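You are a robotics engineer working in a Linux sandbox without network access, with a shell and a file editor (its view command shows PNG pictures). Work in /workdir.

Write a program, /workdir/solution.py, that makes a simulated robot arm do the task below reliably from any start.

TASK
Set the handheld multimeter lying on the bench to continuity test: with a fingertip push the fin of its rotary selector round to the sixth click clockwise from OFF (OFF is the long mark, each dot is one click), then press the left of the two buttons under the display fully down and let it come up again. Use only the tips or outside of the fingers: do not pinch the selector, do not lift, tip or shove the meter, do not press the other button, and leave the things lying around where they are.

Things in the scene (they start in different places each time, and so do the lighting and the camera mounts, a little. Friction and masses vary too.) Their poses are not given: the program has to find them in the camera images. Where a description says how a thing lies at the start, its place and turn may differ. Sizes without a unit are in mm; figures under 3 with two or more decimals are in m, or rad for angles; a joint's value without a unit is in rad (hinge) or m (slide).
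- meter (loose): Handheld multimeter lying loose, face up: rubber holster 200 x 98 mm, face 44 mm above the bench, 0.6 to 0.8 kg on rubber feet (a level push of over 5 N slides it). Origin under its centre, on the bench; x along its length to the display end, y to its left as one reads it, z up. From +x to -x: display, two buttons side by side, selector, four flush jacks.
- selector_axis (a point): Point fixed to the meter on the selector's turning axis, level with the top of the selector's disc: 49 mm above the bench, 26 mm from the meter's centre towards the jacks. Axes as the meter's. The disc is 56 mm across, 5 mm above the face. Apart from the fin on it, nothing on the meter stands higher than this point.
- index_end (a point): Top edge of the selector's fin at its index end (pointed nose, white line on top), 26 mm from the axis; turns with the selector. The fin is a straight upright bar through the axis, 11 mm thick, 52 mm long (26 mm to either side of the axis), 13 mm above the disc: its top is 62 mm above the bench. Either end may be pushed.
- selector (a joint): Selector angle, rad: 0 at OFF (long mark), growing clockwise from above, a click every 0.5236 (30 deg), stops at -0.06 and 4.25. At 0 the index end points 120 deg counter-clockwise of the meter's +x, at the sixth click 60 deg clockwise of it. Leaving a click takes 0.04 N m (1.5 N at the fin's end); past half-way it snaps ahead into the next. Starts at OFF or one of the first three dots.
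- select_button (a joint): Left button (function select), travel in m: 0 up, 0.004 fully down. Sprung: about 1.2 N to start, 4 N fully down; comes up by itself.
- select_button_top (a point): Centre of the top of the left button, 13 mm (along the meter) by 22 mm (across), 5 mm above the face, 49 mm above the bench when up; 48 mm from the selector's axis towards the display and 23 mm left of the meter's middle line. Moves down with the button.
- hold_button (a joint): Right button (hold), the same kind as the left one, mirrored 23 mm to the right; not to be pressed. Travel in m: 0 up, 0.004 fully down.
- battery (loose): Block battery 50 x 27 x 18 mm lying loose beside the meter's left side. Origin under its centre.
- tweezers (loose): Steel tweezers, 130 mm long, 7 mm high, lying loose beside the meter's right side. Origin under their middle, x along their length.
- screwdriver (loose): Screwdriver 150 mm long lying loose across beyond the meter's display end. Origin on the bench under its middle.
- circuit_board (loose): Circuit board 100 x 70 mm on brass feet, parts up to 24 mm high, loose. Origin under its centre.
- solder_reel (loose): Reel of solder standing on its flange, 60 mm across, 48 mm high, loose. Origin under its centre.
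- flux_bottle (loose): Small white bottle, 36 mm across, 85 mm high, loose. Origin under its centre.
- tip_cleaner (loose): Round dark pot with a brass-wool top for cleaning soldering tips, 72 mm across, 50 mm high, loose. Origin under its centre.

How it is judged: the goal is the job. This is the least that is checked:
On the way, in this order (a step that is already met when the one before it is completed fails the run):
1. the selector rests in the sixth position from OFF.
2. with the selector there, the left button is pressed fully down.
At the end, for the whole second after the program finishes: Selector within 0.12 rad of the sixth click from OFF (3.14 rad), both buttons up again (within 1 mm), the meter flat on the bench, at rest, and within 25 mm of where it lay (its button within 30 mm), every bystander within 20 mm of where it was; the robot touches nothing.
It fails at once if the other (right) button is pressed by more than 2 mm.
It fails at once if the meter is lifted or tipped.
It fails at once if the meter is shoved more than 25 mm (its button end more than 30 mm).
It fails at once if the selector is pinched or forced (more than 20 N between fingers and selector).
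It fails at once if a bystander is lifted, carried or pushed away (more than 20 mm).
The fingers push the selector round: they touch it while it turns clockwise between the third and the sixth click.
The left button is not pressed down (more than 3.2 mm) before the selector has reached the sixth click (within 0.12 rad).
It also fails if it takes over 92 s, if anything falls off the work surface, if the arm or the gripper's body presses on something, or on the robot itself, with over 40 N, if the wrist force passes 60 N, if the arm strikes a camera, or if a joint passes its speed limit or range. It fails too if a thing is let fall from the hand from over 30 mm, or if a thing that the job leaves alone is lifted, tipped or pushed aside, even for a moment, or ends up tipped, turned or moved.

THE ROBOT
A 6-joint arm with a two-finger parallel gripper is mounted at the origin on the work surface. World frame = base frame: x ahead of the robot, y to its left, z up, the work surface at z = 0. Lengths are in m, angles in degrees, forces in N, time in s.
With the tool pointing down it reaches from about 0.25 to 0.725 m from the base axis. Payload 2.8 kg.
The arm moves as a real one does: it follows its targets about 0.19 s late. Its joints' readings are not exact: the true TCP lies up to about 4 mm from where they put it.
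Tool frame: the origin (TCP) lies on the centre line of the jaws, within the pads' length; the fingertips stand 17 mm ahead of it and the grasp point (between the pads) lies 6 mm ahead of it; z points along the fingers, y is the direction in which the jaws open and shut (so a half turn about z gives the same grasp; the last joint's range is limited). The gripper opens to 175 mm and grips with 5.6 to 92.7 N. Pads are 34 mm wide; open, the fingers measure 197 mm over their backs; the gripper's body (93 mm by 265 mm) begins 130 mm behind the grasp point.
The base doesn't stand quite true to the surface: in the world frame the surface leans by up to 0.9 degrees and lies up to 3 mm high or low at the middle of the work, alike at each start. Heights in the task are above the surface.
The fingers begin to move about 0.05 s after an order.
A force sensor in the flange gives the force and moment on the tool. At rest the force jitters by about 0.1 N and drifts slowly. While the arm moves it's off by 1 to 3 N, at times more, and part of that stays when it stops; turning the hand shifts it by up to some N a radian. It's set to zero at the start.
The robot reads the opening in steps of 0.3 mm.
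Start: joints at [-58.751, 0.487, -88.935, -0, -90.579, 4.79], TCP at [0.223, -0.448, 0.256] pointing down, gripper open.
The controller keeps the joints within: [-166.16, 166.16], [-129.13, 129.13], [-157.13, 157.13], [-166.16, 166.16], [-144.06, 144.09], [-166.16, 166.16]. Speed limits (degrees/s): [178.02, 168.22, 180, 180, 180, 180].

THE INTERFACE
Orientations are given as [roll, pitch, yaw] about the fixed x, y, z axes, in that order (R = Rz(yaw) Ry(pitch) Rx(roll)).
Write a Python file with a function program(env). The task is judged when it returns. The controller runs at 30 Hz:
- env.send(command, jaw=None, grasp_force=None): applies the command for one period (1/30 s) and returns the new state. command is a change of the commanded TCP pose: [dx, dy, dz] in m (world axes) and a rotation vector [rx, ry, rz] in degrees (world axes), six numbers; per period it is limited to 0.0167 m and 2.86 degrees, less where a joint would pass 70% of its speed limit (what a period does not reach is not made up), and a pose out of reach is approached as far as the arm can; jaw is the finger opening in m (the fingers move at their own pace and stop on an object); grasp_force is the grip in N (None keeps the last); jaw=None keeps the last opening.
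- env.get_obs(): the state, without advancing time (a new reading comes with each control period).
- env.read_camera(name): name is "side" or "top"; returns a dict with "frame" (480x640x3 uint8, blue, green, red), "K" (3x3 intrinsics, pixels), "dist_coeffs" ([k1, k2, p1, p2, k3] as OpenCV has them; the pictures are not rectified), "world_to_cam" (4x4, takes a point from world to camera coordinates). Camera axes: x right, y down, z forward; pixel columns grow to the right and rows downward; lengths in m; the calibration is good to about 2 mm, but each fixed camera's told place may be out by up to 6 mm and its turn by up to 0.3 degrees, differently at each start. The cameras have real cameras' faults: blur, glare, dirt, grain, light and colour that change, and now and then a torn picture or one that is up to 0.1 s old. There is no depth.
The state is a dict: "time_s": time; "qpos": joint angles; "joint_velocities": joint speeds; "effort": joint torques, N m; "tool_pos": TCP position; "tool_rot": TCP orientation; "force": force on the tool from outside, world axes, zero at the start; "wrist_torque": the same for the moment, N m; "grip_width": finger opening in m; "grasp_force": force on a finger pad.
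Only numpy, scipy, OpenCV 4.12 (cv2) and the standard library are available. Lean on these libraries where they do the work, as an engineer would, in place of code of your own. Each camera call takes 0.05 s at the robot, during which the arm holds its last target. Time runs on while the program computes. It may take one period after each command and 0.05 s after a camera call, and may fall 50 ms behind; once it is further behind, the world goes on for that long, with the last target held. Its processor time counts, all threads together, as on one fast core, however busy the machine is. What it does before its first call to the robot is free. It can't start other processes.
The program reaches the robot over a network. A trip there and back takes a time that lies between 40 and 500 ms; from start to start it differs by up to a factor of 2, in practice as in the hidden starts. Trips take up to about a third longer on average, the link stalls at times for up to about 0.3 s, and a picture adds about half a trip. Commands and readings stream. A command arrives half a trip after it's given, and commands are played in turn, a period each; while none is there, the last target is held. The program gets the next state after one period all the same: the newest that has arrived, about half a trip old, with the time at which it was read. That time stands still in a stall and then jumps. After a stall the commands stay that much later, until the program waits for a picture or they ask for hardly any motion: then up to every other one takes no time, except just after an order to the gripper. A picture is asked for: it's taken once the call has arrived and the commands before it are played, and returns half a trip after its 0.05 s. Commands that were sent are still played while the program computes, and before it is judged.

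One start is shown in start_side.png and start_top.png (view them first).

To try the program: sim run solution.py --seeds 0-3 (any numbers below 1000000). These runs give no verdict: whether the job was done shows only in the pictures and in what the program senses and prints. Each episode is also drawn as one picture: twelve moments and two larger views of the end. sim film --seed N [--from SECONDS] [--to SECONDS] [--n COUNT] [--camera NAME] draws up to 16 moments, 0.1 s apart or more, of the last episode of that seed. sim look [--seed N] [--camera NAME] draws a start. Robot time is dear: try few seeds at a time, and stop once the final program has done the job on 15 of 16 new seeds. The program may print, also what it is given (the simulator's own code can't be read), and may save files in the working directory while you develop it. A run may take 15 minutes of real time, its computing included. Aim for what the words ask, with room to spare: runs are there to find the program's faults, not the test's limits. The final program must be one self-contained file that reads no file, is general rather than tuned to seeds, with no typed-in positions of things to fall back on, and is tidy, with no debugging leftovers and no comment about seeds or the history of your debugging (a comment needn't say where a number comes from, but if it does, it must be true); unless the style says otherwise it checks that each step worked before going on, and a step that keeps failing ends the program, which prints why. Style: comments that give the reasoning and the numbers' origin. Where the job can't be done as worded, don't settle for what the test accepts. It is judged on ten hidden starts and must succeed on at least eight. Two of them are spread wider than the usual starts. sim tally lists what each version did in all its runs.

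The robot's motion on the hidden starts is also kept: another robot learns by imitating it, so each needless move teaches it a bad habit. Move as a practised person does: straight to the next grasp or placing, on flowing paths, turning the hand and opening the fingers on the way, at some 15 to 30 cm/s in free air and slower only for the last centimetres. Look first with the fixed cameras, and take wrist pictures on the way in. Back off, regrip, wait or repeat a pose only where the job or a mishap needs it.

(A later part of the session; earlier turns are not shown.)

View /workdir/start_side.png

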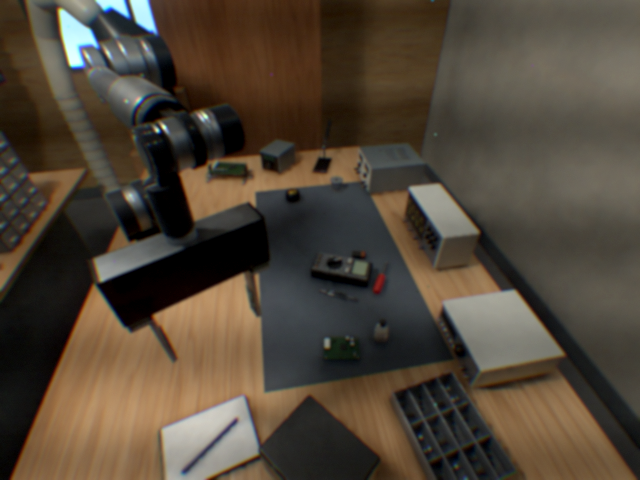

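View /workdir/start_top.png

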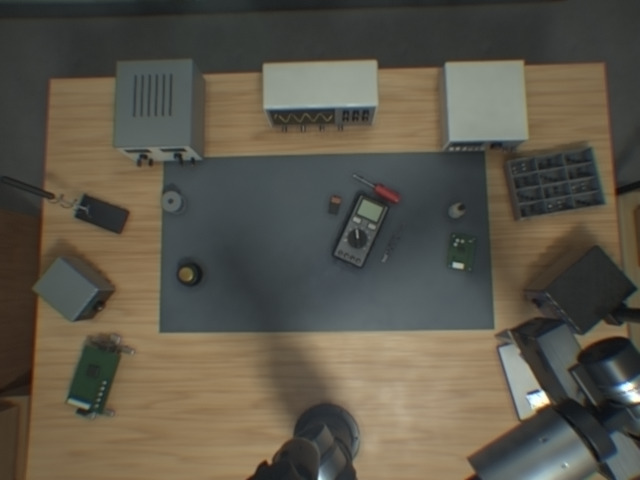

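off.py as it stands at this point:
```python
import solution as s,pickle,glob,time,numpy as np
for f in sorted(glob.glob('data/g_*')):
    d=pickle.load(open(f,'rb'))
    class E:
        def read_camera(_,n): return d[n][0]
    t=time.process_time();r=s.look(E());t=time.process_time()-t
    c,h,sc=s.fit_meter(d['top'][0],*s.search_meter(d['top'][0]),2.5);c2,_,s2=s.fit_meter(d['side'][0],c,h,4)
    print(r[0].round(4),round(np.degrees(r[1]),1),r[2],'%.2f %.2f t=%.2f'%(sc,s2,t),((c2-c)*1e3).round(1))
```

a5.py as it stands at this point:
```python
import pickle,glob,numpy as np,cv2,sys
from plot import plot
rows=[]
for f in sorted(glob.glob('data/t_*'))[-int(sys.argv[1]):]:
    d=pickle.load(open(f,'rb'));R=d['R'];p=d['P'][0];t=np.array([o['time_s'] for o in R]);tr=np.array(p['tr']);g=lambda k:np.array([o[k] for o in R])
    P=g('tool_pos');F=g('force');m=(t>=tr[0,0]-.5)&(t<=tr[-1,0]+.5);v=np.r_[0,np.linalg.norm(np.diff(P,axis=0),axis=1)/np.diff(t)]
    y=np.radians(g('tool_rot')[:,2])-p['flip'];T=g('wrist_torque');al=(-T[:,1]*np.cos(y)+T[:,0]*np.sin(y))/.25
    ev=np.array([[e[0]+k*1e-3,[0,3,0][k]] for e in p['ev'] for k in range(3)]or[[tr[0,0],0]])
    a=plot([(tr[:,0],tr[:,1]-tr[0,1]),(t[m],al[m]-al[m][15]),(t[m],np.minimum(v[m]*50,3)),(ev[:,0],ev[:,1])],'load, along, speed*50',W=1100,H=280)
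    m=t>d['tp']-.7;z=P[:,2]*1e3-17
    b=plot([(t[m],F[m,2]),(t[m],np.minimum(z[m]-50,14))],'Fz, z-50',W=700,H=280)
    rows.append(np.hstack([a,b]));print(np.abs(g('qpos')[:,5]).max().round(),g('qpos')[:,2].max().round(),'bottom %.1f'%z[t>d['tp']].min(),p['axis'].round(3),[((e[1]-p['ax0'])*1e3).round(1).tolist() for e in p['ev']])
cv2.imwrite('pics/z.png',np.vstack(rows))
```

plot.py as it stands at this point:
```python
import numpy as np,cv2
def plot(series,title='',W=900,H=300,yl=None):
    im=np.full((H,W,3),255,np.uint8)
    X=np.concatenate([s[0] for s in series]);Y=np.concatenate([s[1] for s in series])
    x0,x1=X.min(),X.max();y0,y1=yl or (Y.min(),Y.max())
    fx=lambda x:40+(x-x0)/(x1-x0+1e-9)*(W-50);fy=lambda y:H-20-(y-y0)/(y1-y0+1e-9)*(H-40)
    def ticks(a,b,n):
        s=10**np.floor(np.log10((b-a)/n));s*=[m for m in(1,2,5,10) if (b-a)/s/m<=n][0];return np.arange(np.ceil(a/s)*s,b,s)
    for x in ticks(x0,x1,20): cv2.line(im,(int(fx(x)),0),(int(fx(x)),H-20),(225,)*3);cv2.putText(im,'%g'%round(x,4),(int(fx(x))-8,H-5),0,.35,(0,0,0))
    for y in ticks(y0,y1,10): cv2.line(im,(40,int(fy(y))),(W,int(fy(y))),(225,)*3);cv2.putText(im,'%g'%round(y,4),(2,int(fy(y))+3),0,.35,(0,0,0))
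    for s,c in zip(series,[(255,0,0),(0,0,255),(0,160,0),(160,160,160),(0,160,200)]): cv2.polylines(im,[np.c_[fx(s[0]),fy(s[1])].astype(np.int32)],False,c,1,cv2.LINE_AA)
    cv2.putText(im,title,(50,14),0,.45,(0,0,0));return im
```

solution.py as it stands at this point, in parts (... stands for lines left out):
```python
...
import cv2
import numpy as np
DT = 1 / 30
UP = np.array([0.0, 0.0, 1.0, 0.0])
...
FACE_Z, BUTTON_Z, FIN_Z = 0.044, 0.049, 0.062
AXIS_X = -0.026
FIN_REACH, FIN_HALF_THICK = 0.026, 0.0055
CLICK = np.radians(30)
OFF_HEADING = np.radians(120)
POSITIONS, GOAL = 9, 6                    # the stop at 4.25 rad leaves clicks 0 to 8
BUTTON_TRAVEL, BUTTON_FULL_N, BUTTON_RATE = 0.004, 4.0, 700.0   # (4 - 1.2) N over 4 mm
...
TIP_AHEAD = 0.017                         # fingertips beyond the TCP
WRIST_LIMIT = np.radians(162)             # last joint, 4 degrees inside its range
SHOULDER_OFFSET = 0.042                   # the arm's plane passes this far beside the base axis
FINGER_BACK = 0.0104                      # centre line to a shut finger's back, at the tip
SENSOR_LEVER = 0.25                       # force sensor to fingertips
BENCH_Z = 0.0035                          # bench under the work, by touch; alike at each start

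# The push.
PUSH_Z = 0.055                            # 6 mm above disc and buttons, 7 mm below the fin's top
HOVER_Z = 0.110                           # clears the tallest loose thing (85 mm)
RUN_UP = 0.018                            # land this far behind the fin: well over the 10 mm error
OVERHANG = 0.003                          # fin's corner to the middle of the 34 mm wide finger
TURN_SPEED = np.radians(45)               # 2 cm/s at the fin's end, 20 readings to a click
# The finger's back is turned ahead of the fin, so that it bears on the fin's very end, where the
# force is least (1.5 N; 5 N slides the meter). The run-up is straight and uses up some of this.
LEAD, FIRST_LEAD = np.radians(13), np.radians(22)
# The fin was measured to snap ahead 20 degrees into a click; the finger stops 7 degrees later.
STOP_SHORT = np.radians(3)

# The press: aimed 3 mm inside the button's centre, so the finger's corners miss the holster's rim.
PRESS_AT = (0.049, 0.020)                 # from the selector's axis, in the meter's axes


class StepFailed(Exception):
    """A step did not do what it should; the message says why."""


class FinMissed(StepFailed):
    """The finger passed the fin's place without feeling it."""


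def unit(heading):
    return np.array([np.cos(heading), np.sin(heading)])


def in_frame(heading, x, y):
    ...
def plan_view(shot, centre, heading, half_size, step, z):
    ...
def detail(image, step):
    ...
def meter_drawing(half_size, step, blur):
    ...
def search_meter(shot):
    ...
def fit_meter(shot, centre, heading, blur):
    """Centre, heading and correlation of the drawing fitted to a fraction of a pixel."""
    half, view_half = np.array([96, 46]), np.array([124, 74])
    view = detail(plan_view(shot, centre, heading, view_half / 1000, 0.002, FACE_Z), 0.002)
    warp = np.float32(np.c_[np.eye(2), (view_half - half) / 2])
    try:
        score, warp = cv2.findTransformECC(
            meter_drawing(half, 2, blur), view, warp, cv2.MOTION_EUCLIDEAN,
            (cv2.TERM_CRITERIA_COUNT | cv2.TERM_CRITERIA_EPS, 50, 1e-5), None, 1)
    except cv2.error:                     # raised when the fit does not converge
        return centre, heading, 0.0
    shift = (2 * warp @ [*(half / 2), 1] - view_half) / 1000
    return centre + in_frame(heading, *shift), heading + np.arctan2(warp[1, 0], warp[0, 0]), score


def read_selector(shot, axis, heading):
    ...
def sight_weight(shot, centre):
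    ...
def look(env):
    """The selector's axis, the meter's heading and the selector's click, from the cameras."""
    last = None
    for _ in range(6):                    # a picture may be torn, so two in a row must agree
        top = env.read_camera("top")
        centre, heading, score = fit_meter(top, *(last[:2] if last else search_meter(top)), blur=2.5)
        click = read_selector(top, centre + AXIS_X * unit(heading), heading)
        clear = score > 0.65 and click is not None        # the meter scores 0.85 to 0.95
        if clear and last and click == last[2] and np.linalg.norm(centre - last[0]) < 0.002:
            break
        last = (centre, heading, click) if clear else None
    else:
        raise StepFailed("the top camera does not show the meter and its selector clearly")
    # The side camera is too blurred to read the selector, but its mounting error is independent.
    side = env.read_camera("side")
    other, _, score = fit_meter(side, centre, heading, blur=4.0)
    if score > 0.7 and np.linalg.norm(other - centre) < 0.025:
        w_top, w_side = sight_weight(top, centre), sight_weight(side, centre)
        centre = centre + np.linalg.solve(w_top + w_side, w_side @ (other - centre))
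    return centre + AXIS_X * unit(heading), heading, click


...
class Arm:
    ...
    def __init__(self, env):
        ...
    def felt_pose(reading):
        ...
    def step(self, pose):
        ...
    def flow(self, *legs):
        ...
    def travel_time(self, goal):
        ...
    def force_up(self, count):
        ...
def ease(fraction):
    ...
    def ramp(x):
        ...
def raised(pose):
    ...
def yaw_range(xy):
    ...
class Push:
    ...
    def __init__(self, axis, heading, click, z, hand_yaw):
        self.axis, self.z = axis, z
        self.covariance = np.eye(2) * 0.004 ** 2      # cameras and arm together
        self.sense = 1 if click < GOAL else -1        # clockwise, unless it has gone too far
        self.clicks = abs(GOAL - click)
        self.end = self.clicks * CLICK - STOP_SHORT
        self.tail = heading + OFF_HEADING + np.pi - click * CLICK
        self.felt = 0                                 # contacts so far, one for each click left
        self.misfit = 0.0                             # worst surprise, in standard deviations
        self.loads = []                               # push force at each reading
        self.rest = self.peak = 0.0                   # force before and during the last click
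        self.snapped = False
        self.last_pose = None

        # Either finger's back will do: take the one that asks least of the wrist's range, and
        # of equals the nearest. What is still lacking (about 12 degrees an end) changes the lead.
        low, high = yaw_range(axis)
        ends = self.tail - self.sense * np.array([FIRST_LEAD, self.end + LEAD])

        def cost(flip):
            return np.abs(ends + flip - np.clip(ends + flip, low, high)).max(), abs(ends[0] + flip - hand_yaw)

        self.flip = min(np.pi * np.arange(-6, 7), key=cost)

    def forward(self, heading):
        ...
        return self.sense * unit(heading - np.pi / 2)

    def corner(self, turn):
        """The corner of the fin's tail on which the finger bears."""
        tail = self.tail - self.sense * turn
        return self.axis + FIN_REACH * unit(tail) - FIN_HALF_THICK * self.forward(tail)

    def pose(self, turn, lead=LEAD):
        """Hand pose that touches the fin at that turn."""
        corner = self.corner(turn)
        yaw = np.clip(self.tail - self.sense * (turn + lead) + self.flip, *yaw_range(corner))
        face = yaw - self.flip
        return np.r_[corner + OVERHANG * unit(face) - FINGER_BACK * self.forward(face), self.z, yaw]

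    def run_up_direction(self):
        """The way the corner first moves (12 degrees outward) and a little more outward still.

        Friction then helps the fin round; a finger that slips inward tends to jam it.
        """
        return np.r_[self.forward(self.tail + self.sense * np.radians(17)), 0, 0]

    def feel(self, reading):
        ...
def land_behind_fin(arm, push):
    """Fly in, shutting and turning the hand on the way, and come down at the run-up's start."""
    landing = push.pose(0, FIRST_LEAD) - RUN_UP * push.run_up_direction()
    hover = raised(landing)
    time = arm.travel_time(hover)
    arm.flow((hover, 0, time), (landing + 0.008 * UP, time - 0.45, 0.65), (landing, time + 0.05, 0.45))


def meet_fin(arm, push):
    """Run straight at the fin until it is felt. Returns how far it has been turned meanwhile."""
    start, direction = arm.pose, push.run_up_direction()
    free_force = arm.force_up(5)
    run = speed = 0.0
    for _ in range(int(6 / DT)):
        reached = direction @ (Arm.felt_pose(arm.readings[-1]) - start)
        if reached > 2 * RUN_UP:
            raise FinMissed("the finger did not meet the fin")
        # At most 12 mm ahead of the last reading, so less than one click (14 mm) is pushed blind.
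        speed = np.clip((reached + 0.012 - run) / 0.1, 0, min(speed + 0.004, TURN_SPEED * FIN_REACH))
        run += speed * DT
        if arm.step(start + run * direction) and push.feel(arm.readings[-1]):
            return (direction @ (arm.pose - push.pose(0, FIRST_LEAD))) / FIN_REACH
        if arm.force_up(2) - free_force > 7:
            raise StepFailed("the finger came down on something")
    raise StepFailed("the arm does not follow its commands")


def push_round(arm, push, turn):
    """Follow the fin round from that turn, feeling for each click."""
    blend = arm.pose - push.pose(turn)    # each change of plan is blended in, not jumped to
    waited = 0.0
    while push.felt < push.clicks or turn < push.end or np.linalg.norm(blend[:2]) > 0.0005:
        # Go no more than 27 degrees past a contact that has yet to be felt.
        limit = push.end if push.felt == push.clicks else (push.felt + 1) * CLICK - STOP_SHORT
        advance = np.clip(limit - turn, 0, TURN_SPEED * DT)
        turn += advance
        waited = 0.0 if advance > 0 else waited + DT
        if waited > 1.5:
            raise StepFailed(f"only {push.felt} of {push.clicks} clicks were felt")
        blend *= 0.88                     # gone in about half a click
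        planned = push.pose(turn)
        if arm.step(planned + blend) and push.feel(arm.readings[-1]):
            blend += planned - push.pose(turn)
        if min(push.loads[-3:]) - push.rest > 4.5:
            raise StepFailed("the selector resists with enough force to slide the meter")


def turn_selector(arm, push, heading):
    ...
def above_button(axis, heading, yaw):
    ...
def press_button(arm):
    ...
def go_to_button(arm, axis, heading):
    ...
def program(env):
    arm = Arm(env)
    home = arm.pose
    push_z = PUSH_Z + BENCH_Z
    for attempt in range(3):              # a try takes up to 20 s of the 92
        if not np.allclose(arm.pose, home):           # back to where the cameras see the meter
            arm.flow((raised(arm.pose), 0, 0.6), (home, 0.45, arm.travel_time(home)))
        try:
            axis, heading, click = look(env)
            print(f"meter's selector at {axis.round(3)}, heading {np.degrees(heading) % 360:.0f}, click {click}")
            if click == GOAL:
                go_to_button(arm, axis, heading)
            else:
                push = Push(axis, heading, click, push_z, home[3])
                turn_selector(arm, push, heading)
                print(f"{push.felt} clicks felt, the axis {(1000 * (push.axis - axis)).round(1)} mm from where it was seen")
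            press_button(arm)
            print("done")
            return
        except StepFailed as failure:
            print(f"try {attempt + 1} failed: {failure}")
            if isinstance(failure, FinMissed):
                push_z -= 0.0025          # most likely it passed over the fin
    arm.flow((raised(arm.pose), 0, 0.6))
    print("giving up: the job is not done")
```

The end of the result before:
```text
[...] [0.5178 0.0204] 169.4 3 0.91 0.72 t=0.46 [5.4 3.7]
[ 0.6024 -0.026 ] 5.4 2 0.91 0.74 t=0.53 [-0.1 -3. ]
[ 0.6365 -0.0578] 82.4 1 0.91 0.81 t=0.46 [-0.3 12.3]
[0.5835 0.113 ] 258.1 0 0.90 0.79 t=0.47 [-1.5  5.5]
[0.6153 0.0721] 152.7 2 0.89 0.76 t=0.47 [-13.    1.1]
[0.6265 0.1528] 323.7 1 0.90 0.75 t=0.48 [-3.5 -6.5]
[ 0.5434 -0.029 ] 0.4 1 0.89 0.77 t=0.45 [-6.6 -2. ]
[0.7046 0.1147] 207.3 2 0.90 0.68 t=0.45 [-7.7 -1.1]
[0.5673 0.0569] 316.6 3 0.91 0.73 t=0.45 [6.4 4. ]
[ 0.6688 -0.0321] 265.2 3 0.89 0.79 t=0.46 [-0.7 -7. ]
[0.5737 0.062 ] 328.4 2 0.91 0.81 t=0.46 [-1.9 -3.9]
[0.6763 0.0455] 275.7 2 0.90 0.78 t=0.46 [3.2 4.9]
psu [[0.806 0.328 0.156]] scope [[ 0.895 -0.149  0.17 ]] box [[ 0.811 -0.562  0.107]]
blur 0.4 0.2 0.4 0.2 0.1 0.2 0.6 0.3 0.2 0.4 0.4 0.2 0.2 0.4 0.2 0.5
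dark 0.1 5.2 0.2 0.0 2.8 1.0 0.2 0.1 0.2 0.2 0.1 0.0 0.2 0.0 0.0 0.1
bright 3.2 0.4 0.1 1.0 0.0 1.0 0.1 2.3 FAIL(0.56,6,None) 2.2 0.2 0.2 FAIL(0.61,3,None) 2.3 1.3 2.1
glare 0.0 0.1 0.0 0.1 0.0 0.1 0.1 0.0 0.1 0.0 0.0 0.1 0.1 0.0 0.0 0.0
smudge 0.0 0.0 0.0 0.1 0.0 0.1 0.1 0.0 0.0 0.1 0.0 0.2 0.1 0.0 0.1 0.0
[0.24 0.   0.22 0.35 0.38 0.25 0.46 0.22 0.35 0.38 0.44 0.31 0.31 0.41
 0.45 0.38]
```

```bash
cd /workdir; python - <<'E'
s=open('solution.py').read()
def rep(a,b):
    global s
    assert s.count(a)==1,a
    s=s.replace(a,b)
rep('''    warp = np.float32(np.c_[np.eye(2), (view_half - half) / 2])
''','''    drawing = meter_drawing(half, 2, blur)
    corner = cv2.minMaxLoc(cv2.matchTemplate(view, drawing, cv2.TM_CCOEFF_NORMED))[3]
    warp = np.float32(np.c_[np.eye(2), corner])
''')
rep("meter_drawing(half, 2, blur), view, warp","drawing, view, warp")
rep("score > 0.65 and click is not None        # the meter scores 0.85 to 0.95","score > 0.55 and click is not None        # the meter scores over 0.8, others under 0.5")
rep("if score > 0.7 and","if score > 0.5 and")
open('solution.py','w').write(s)
E
python off.py; python off2.py | tail -5
mk(){ cat solution.py tail.py > $1; cat >> $1; }
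mk f1.py <<'E'
_lk=look
def look(env):
    a,h,c=_lk(env); t=h+OFF_HEADING+np.pi-c*CLICK
    e={0:(-.007,-.009),1:(.010,0.),2:(.006,.010),3:(-.011,0.)}[c%4]
    print('inject radial,ccw',e); return a+in_frame(t,*e),h,c
E
sim run f1.py --seeds 17-21 | grep -v drawn; python a5.py 5
```

View /workdir/pics/z.png

```text
[ 0.5887 -0.0465] 83.6 2 0.82 0.82 t=0.55 [-6.8 -1.8]
[0.6295 0.1903] 305.2 2 0.90 0.72 t=0.49 [  3.4 -15.8]
[ 0.5314 -0.0262] 72.8 1 0.91 0.81 t=0.46 [ 1.8 -0.7]
[0.5529 0.2561] 241.9 0 0.92 0.62 t=0.50 [-0.9 -0.1]
[0.5178 0.0204] 169.4 3 0.91 0.72 t=0.57 [5.4 3.7]
[ 0.6024 -0.026 ] 5.4 2 0.91 0.74 t=0.48 [-0.1 -3. ]
[ 0.6365 -0.0578] 82.4 1 0.91 0.81 t=0.53 [-0.3 12.3]
[0.5835 0.113 ] 258.1 0 0.90 0.79 t=0.53 [-1.5  5.5]
[0.6153 0.0721] 152.7 2 0.89 0.76 t=0.51 [-13.    1.1]
[0.6265 0.1528] 323.7 1 0.90 0.75 t=0.50 [-3.5 -6.5]
[ 0.5434 -0.029 ] 0.4 1 0.89 0.77 t=0.48 [-6.6 -2. ]
[0.7009 0.1148] 207.3 2 0.90 0.68 t=0.47 [-7.7 -1.1]
[0.5673 0.0569] 316.6 3 0.91 0.73 t=0.47 [6.4 4. ]
[ 0.6688 -0.0321] 265.2 3 0.89 0.79 t=0.50 [-0.7 -7. ]
[0.5737 0.062 ] 328.4 2 0.91 0.81 t=0.47 [-1.9 -3.9]
[0.6763 0.0455] 275.7 2 0.90 0.78 t=0.47 [3.2 4.9]
blur 0.4 0.2 0.5 0.4 0.1 0.2 0.6 0.3 0.2 0.3 0.4 0.6 0.2 0.4 0.2 0.5
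dark 0.1 0.2 0.2 0.1 0.2 0.1 0.2 0.1 0.2 0.2 0.1 0.4 0.1 0.1 0.0 0.1
bright 3.2 0.7 0.1 0.9 0.0 0.4 0.1 2.3 FAIL(0.56,6,None) 1.2 0.2 0.1 FAIL(0.61,3,None) 0.5 2.5 4.7
glare 0.0 0.1 0.0 0.1 0.0 0.1 0.1 0.0 0.1 0.0 0.0 0.0 0.1 0.0 0.0 0.0
smudge 0.0 0.0 0.0 0.1 0.0 0.1 0.1 0.0 0.0 0.1 0.0 0.1 0.1 0.0 0.1 0.0
seed 17: ran (14.52 s, 0.31 s of it while the program computed)
  peaks (forces smoothed over 0.04 s; joint_speed as a share of its limit): {'wrist_N': 7.67, 'joint_speed': 0.27}
  printed:
    inject radial,ccw (-0.011, 0.0)
    meter's selector at [0.562 0.092], heading 7, click 3
    3 clicks felt, the axis [-4.7 -8. ] mm from where it was seen
    button pressed to its stop with 5.8 N
    done
    end t 10.625 misfit [np.float64(1.4)]
    CHECK click 6 moved mm [ 0.1 -0.1] deg 0.0 score 0.91
seed 18: ran (37.69 s, 0.58 s of it while the program computed)
  peaks (forces smoothed over 0.04 s; joint_speed as a share of its limit): {'wrist_N': 7.0, 'joint_speed': 0.39}
  printed:
    inject radial,ccw (0.01, 0.0)
    meter's selector at [ 0.692 -0.072], heading 149, click 1
    try 1 failed: only 2 of 5 clicks were felt
    inject radial,ccw (0.01, 0.0)
    meter's selector at [ 0.692 -0.072], heading 149, click 1
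    try 2 failed: the selector resists with enough force to slide the meter
    inject radial,ccw (-0.011, 0.0)
    meter's selector at [ 0.667 -0.084], heading 147, click 3
    try 3 failed: the selector was not felt to snap into its last click
    giving up: the job is not done
    end t 34.0083 misfit [np.float64(0.2), np.float64(2.6), np.float64(2.7)]
    CHECK click 6 moved mm [-16.2  -2.7] deg -2.8 score 0.89
seed 19: ran (15.26 s, 0.28 s of it while the program computed)
  peaks (forces smoothed over 0.04 s; joint_speed as a share of its limit): {'wrist_N': 16.07, 'joint_speed': 0.29}
  printed:
    inject radial,ccw (-0.007, -0.009)
    meter's selector at [0.453 0.046], heading 273, click 0
    6 clicks felt, the axis [ -4.6 -12.9] mm from where it was seen
    button pressed to its stop with 12.8 N
    done
    end t 12.0833 misfit [np.float64(1.5)]
    CHECK click 6 moved mm [-0.2 -0. ] deg 0.0 score 0.91
seed 20: ran (27.09 s, 0.48 s of it while the program computed)
  peaks (forces smoothed over 0.04 s; joint_speed as a share of its limit): {'wrist_N': 2.53, 'joint_speed': 0.25}
  printed:
    inject radial,ccw (0.01, 0.0)
    meter's selector at [0.499 0.063], heading 325, click 1
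    try 1 failed: the finger did not meet the fin
    inject radial,ccw (0.01, 0.0)
    meter's selector at [0.499 0.063], heading 325, click 1
    try 2 failed: the finger did not meet the fin
    inject radial,ccw (0.01, 0.0)
    meter's selector at [0.499 0.063], heading 325, click 1
    try 3 failed: the finger did not meet the fin
    giving up: the job is not done
    end t 23.775 misfit [0.0, 0.0, 0.0]
    CHECK click 1 moved mm [ 0.1 -0.2] deg -0.1 score 0.91
seed 21: ran (15.72 s, 0.3 s of it while the program computed)
  peaks (forces smoothed over 0.04 s; joint_speed as a share of its limit): {'wrist_N': 6.54, 'joint_speed': 0.39}
  printed:
    inject radial,ccw (0.006, 0.01)
    meter's selector at [ 0.601 -0.095], heading 209, click 2
    4 clicks felt, the axis [ 6.1 -6.3] mm from where it was seen
    button pressed to its stop with 5.6 N
    done
    end t 12.4583 misfit [np.float64(1.5)]
    CHECK click 6 moved mm [-0.5 -2.6] deg -0.5 score 0.90
5 run
78.0 -82.0 bottom 48.4 [0.557 0.084] [[1.7, -6.3], [-2.0, -7.6], [-4.7, -8.0]]
163.0 -89.0 bottom 46.3 [0.448 0.033] [[2.2, -12.0], [-2.4, -13.2], [-3.7, -13.4], [-4.3, -13.3], [-4.4, -13.2], [-4.6, -12.9]]
26.0 -89.0 bottom 52.3 [0.499 0.063] []
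70.0 -75.0 bottom 47.1 [ 0.607 -0.102] [[7.5, -3.2], [7.0, -4.6], [5.7, -6.7], [6.1, -6.3]]
96.0 -52.0 bottom 57.5 [ 0.694 -0.076] [[2.3, -3.1], [1.8, -3.6]]
```

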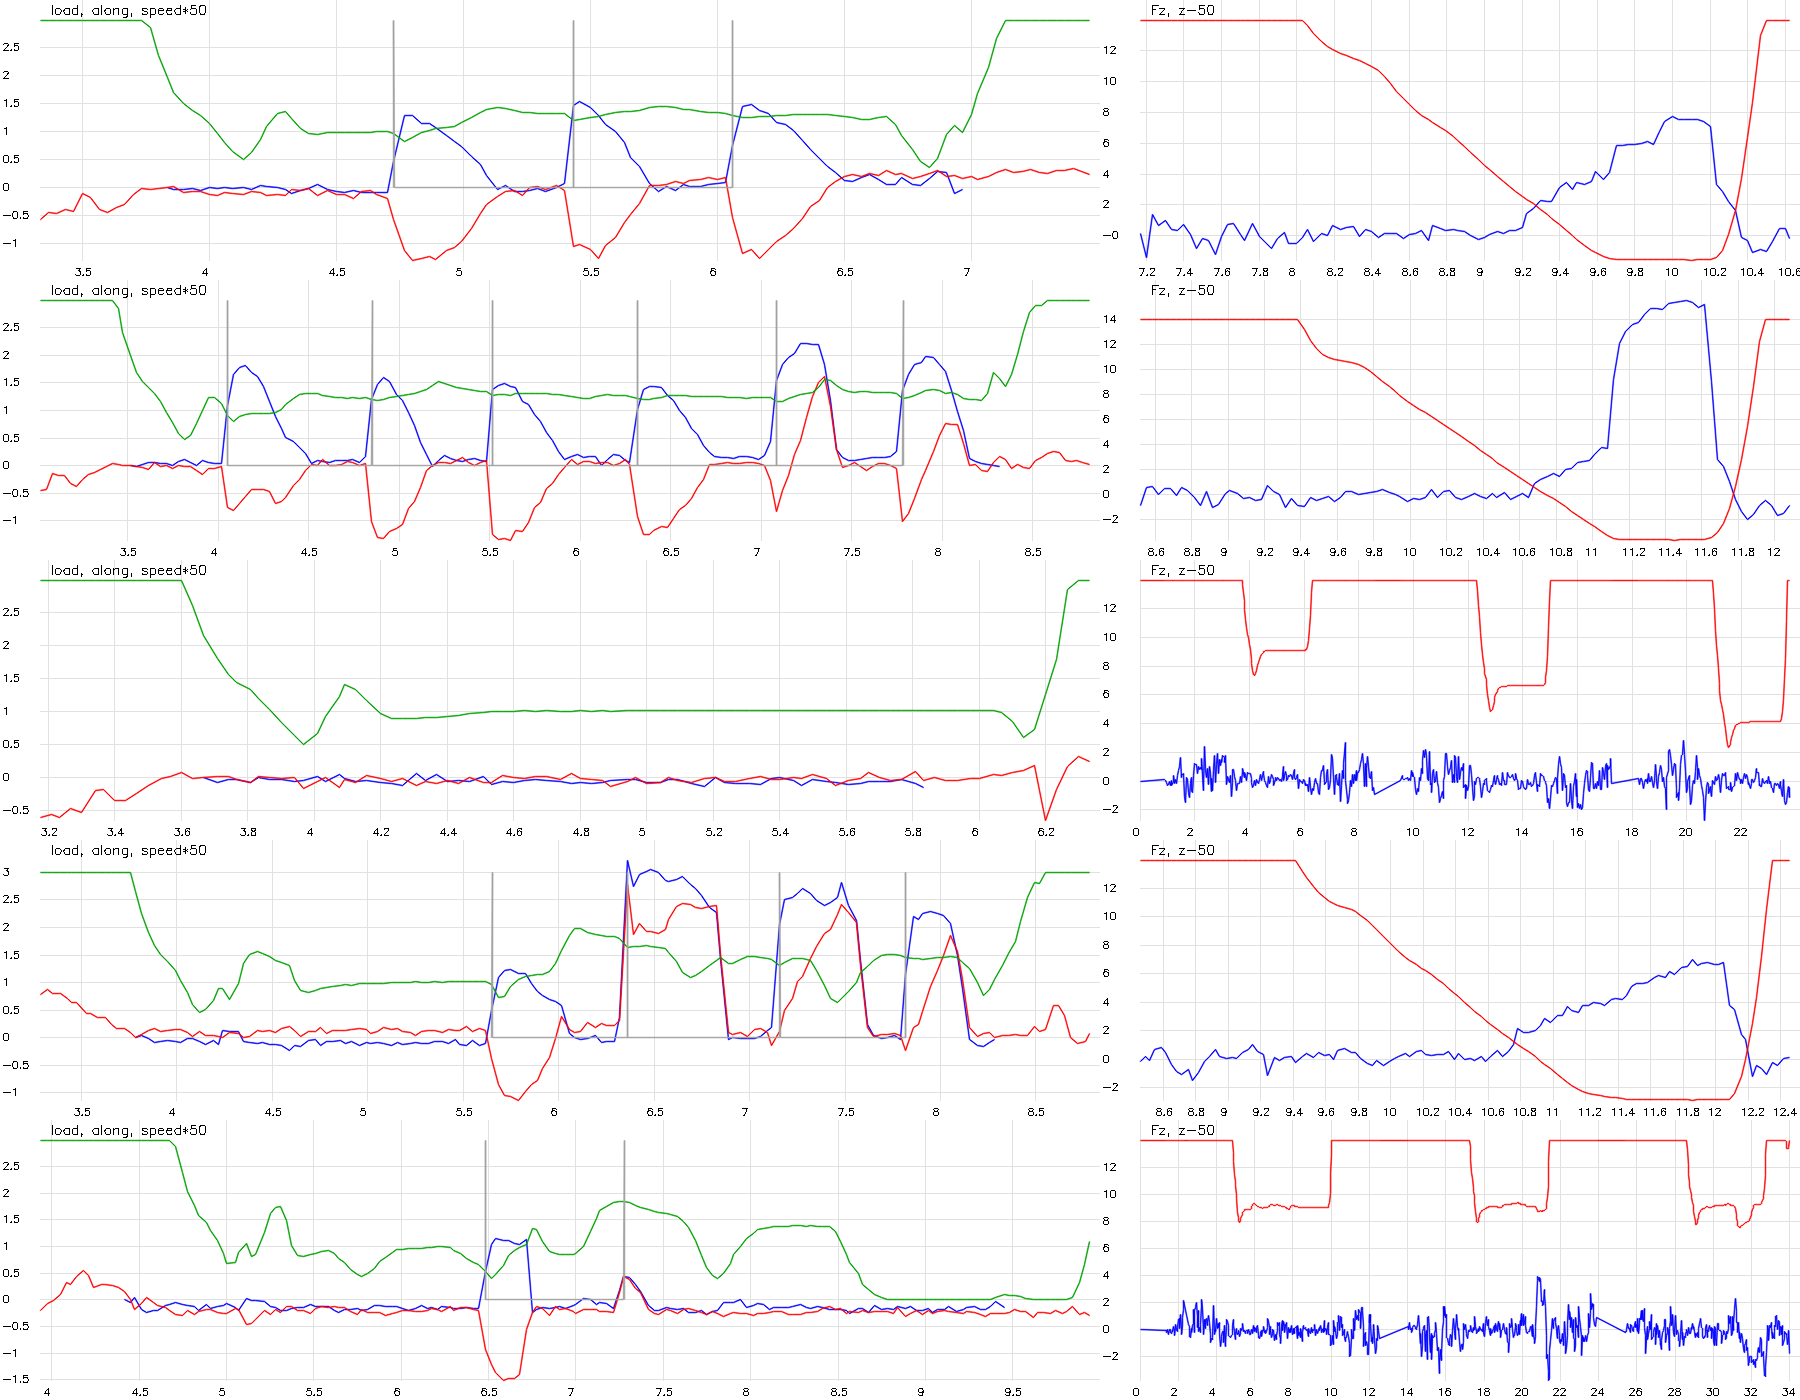

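```bash
cd /workdir; python - <<'E'
import pickle,glob,numpy as np,cv2
from plot import plot
d=pickle.load(open(sorted(glob.glob('data/t_*'))[-1],'rb'));R=d['R'];t=np.array([o['time_s'] for o in R]);g=lambda k:np.array([o[k] for o in R]);rows=[]
ct=np.array([c[0] for c in d['C']]);cp=np.array([c[1] for c in d['C']])
for p in d['P']:
    tr=np.array(p['tr']);m=(t>=tr[0,0])&(t<=tr[-1,0]+.6);y=np.radians(g('tool_rot')[:,2])-p['flip'];T=g('wrist_torque');al=(-T[:,1]*np.cos(y)+T[:,0]*np.sin(y))/.25;n=(T[:,1]*np.sin(y)+T[:,0]*np.cos(y))/.25
    ev=np.array([[e[0]+k*1e-3,[0,3,0][k]] for e in p['ev'] for k in range(3)])
    turn=(np.degrees(p['tail']-y)+180)%360-180
    rows.append(plot([(t[m],n[m]-n[m][5]),(t[m],al[m]-al[m][5]),(t[m],turn[m]/30),(ev[:,0],ev[:,1])],'load along handturn/30',W=1400,H=330))
    print(p['ax0'],[((e[1]-p['ax0'])*1e3).round(1).tolist() for e in p['ev']],np.degrees(p['tail'])%360)
print([(round(a,2),round(b,2)) for a,b in zip(t[1:],np.diff(t)) if b>.08])
cv2.imwrite('pics/z.png',np.vstack(rows))
E
```

View /workdir/pics/z.png

```text
[ 0.69210893 -0.07242429] [[2.3, -3.1], [1.8, -3.6]] 58.85710323889248
[ 0.69211335 -0.07241143] [[2.2, -2.7], [4.2, -0.8], [-1.4, -4.5]] 58.867683798891335
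[ 0.66662463 -0.08445504] [[1.3, 3.5], [8.2, 1.8], [1.1, 5.2]] 357.2578774855791
[(np.float64(1.38), np.float64(1.38)), (np.float64(2.54), np.float64(0.24)), (np.float64(14.02), np.float64(1.51)), (np.float64(25.38), np.float64(1.52))]
```

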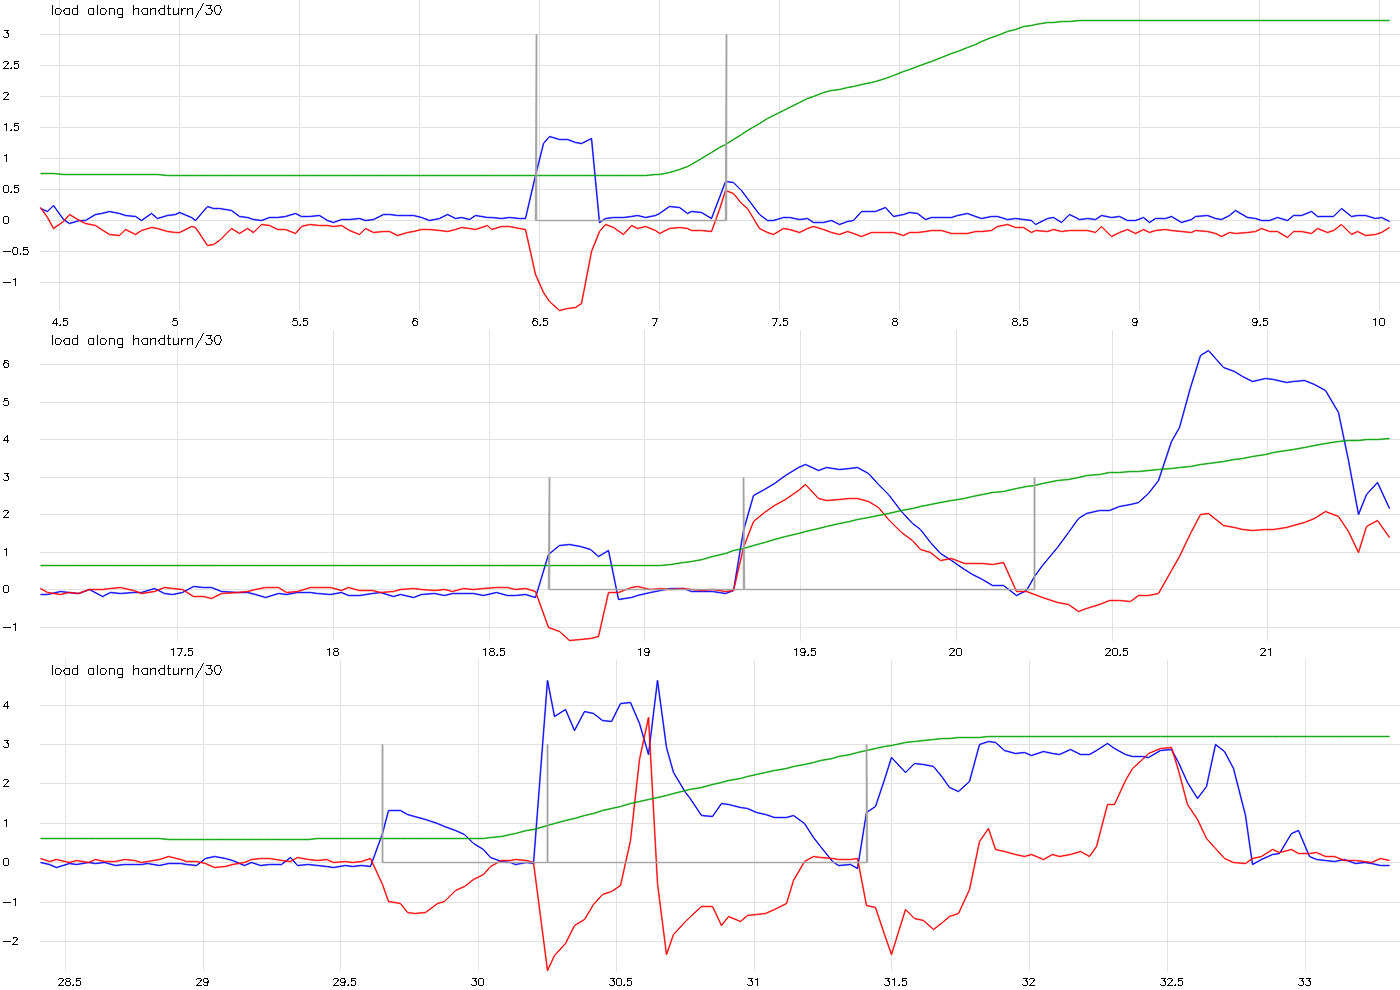

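```bash
cd /workdir; python - <<'E'
s=open('solution.py').read()
def rep(a,b):
    global s
    assert s.count(a)==1,a
    s=s.replace(a,b)
rep('''OVERHANG = 0.003                          # fin's corner to the middle of the 34 mm wide finger
''','''BLIND = 0.010                             # furthest ahead of the readings until the axis is known
''')
rep('''# force is least (1.5 N; 5 N slides the meter). The run-up is straight and uses up some of this.
LEAD, FIRST_LEAD = np.radians(13), np.radians(22)
''','''# force is least (1.5 N; 5 N slides the meter). It starts with more, since a 10 mm error in the
# axis brings the second contact 12 degrees early. Given as (selector's turn so far, lead).
LEAD = (np.radians([0, 20, 45]), np.radians([22, 20, 11]))
# How far the middle of the 34 mm wide finger lies outside the fin's end, as (turn, distance).
# It drifts outward: friction then helps the fin round, while a finger slipping inward jams it.
OVERHANG = (np.radians([0, 20, 180]), [-0.003, 0.0, 0.006])
''')
rep('''class FinMissed(StepFailed):
    """The finger passed the fin's place without feeling it."""''','''class FinLost(StepFailed):
    """The finger passed the fin's place without feeling it."""''')
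rep("raise FinMissed(","raise FinLost(")
rep('raise StepFailed(f"only','raise FinLost(f"only')
rep("np.array([FIRST_LEAD, self.end + LEAD])","np.array([LEAD[1][0], self.end + LEAD[1][-1]])")
rep("def pose(self, turn, lead=LEAD):","def pose(self, turn):")
rep('''        corner = self.corner(turn)
''','''        corner, lead, overhang = self.corner(turn), np.interp(turn, *LEAD), np.interp(turn, *OVERHANG)
''')
rep("corner + OVERHANG * unit","corner + overhang * unit")
rep('''        """The way the corner first moves (12 degrees outward) and a little more outward still.

        Friction then helps the fin round; a finger that slips inward tends to jam it.
        """
        return np.r_[self.forward(self.tail + self.sense * np.radians(17)), 0, 0]''','''        """The way the corner first moves; it trails the fin's middle line by 12 degrees."""
        return np.r_[self.forward(self.tail + self.sense * np.arctan2(FIN_HALF_THICK, FIN_REACH)), 0, 0]''')
s=s.replace("push.pose(0, FIRST_LEAD)","push.pose(0)")
rep('''        # At most 12 mm ahead of the last reading, so less than one click (14 mm) is pushed blind.
        speed = np.clip((reached + 0.012 - run) / 0.1, 0, min(speed + 0.004, TURN_SPEED * FIN_REACH))''',
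'''        speed = np.clip((reached + BLIND - run) / 0.07, 0, min(speed + 0.004, TURN_SPEED * FIN_REACH))''')
rep('''        advance = np.clip(limit - turn, 0, TURN_SPEED * DT)
''','''        pace = 1.0
        if push.felt < 2:
            # One contact fixes the axis in one direction only. Until the second, stay close to
            # the readings, and let the wrist first make up the turn it missed on the run-up.
            ahead = np.linalg.norm((arm.pose - Arm.felt_pose(arm.readings[-1]))[:2])
            pace = np.clip(min((BLIND - ahead) / 0.002 + 1, 1.3 - abs(blend[3]) / np.radians(12)), 0, 1)
        advance = np.clip(limit - turn, 0, pace * TURN_SPEED * DT)
''')
rep('''    push_z = PUSH_Z + BENCH_Z
''','''    push_z, correction = PUSH_Z + BENCH_Z, np.zeros(2)
''')
rep("Push(axis, heading, click, push_z, home[3])","Push(axis + correction, heading, click, push_z, home[3])")
rep('''            if isinstance(failure, FinMissed):
                push_z -= 0.0025          # most likely it passed over the fin
''','''            if isinstance(failure, FinLost):          # it went over the fin or outside its end
                push_z -= 0.0015
                correction -= 0.006 * unit(push.tail)
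''')
open('solution.py','w').write(s)
E
mk(){ cat solution.py tail.py > $1; cat >> $1; }
mk f1.py <<'E'
_lk=look;_e=[]
def look(env):
    a,h,c=_lk(env); t=h+OFF_HEADING+np.pi-c*CLICK
    if not _e: _e.append(in_frame(t,*{0:(-.009,-.005),1:(.010,0.),2:(.006,.008),3:(-.010,0.)}[c%4]))
    print('inject',_e[0].round(4)); return a+_e[0],h,c
E
sim run f1.py --seeds 18-21 | grep -v drawn
mk f2.py <<'E'
_lk=look;_e=[]
def look(env):
    a,h,c=_lk(env); t=h+OFF_HEADING+np.pi-c*CLICK
    if not _e: _e.append(in_frame(t,-.009,0))
    print('inject',_e[0].round(4)); return a+_e[0],h,c
E
sim run f2.py --seeds 18 | grep -v drawn; python a5.py 5
```

View /workdir/pics/z.png

```text
seed 18: ran (26.34 s, 0.42 s of it while the program computed)
  peaks (forces smoothed over 0.04 s; joint_speed as a share of its limit): {'wrist_N': 10.88, 'joint_speed': 0.32}
  printed:
    inject [0.0052 0.0086]
    meter's selector at [ 0.692 -0.072], heading 149, click 1
    try 1 failed: the clicks were not felt where they belong
    inject [0.0052 0.0086]
    meter's selector at [ 0.686 -0.075], heading 148, click 6
    button pressed to its stop with 7.6 N
    done
    end t 22.5833 misfit [np.float64(5.4)]
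    CHECK click 6 moved mm [-5.8 -1.7] deg -1.3 score 0.91
seed 19: ran (15.47 s, 0.29 s of it while the program computed)
  peaks (forces smoothed over 0.04 s; joint_speed as a share of its limit): {'wrist_N': 8.73, 'joint_speed': 0.28}
  printed:
    inject [0.0049 0.0091]
    meter's selector at [0.457 0.044], heading 273, click 0
    6 clicks felt, the axis [ -8.5 -10.3] mm from where it was seen
    button pressed to its stop with 6.9 N
    done
    end t 12.2833 misfit [np.float64(2.2)]
    CHECK click 6 moved mm [-0.2 -0. ] deg 0.0 score 0.91
seed 20: ran (25.15 s, 0.41 s of it while the program computed)
  peaks (forces smoothed over 0.04 s; joint_speed as a share of its limit): {'wrist_N': 9.81, 'joint_speed': 0.27}
  printed:
    inject [-0.0058 -0.0082]
    meter's selector at [0.499 0.063], heading 325, click 1
    try 1 failed: the finger did not meet the fin
    inject [-0.0058 -0.0082]
    meter's selector at [0.499 0.063], heading 325, click 1
    5 clicks felt, the axis [ 8.8 17.1] mm from where it was seen
    button pressed to its stop with 7.8 N
    done
    end t 21.4833 misfit [0.0, np.float64(2.1)]
    CHECK click 6 moved mm [2.5 1.3] deg -0.7 score 0.90
seed 21: ran (15.72 s, 0.26 s of it while the program computed)
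  peaks (forces smoothed over 0.04 s; joint_speed as a share of its limit): {'wrist_N': 6.62, 'joint_speed': 0.28}
  printed:
    inject [-0.0079  0.0061]
    meter's selector at [ 0.603 -0.095], heading 209, click 2
    4 clicks felt, the axis [ 5.6 -3.6] mm from where it was seen
    button pressed to its stop with 5.7 N
    done
    end t 12.4583 misfit [np.float64(0.4)]
    CHECK click 6 moved mm [-0.1  0. ] deg 0.0 score 0.89
4 run
seed 18: ran (17.47 s, 0.21 s of it while the program computed)
  peaks (forces smoothed over 0.04 s; joint_speed as a share of its limit): {'wrist_N': 13.13, 'joint_speed': 0.25}
  printed:
    inject [-0.0047 -0.0077]
    meter's selector at [ 0.682 -0.089], heading 149, click 1
    5 clicks felt, the axis [5.4 7.9] mm from where it was seen
    button pressed to its stop with 8.5 N
    done
    end t 13.7583 misfit [np.float64(1.6)]
    CHECK click 6 moved mm [-0.1  0.1] deg 0.0 score 0.91
1 run
163.0 -89.0 bottom 46.5 [0.448 0.034] [[1.6, -8.5], [-5.5, -10.4], [-7.9, -10.7], [-8.3, -10.6], [-8.3, -10.6], [-8.5, -10.3]]
70.0 -75.0 bottom 47.1 [ 0.609 -0.099] [[6.0, -2.6], [5.8, -3.1], [5.5, -3.7], [5.6, -3.6]]
121.0 -89.0 bottom 47.8 [0.499 0.063] []
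96.0 -57.0 bottom 47.8 [ 0.683 -0.081] [[2.3, -3.1], [-4.1, -8.3], [-4.0, -8.3], [-8.0, -8.9], [-9.1, -8.7]]
96.0 -58.0 bottom 47.8 [ 0.688 -0.081] [[-2.0, 2.6], [1.7, 6.0], [4.4, 7.6], [5.1, 7.9], [5.4, 7.9]]
```

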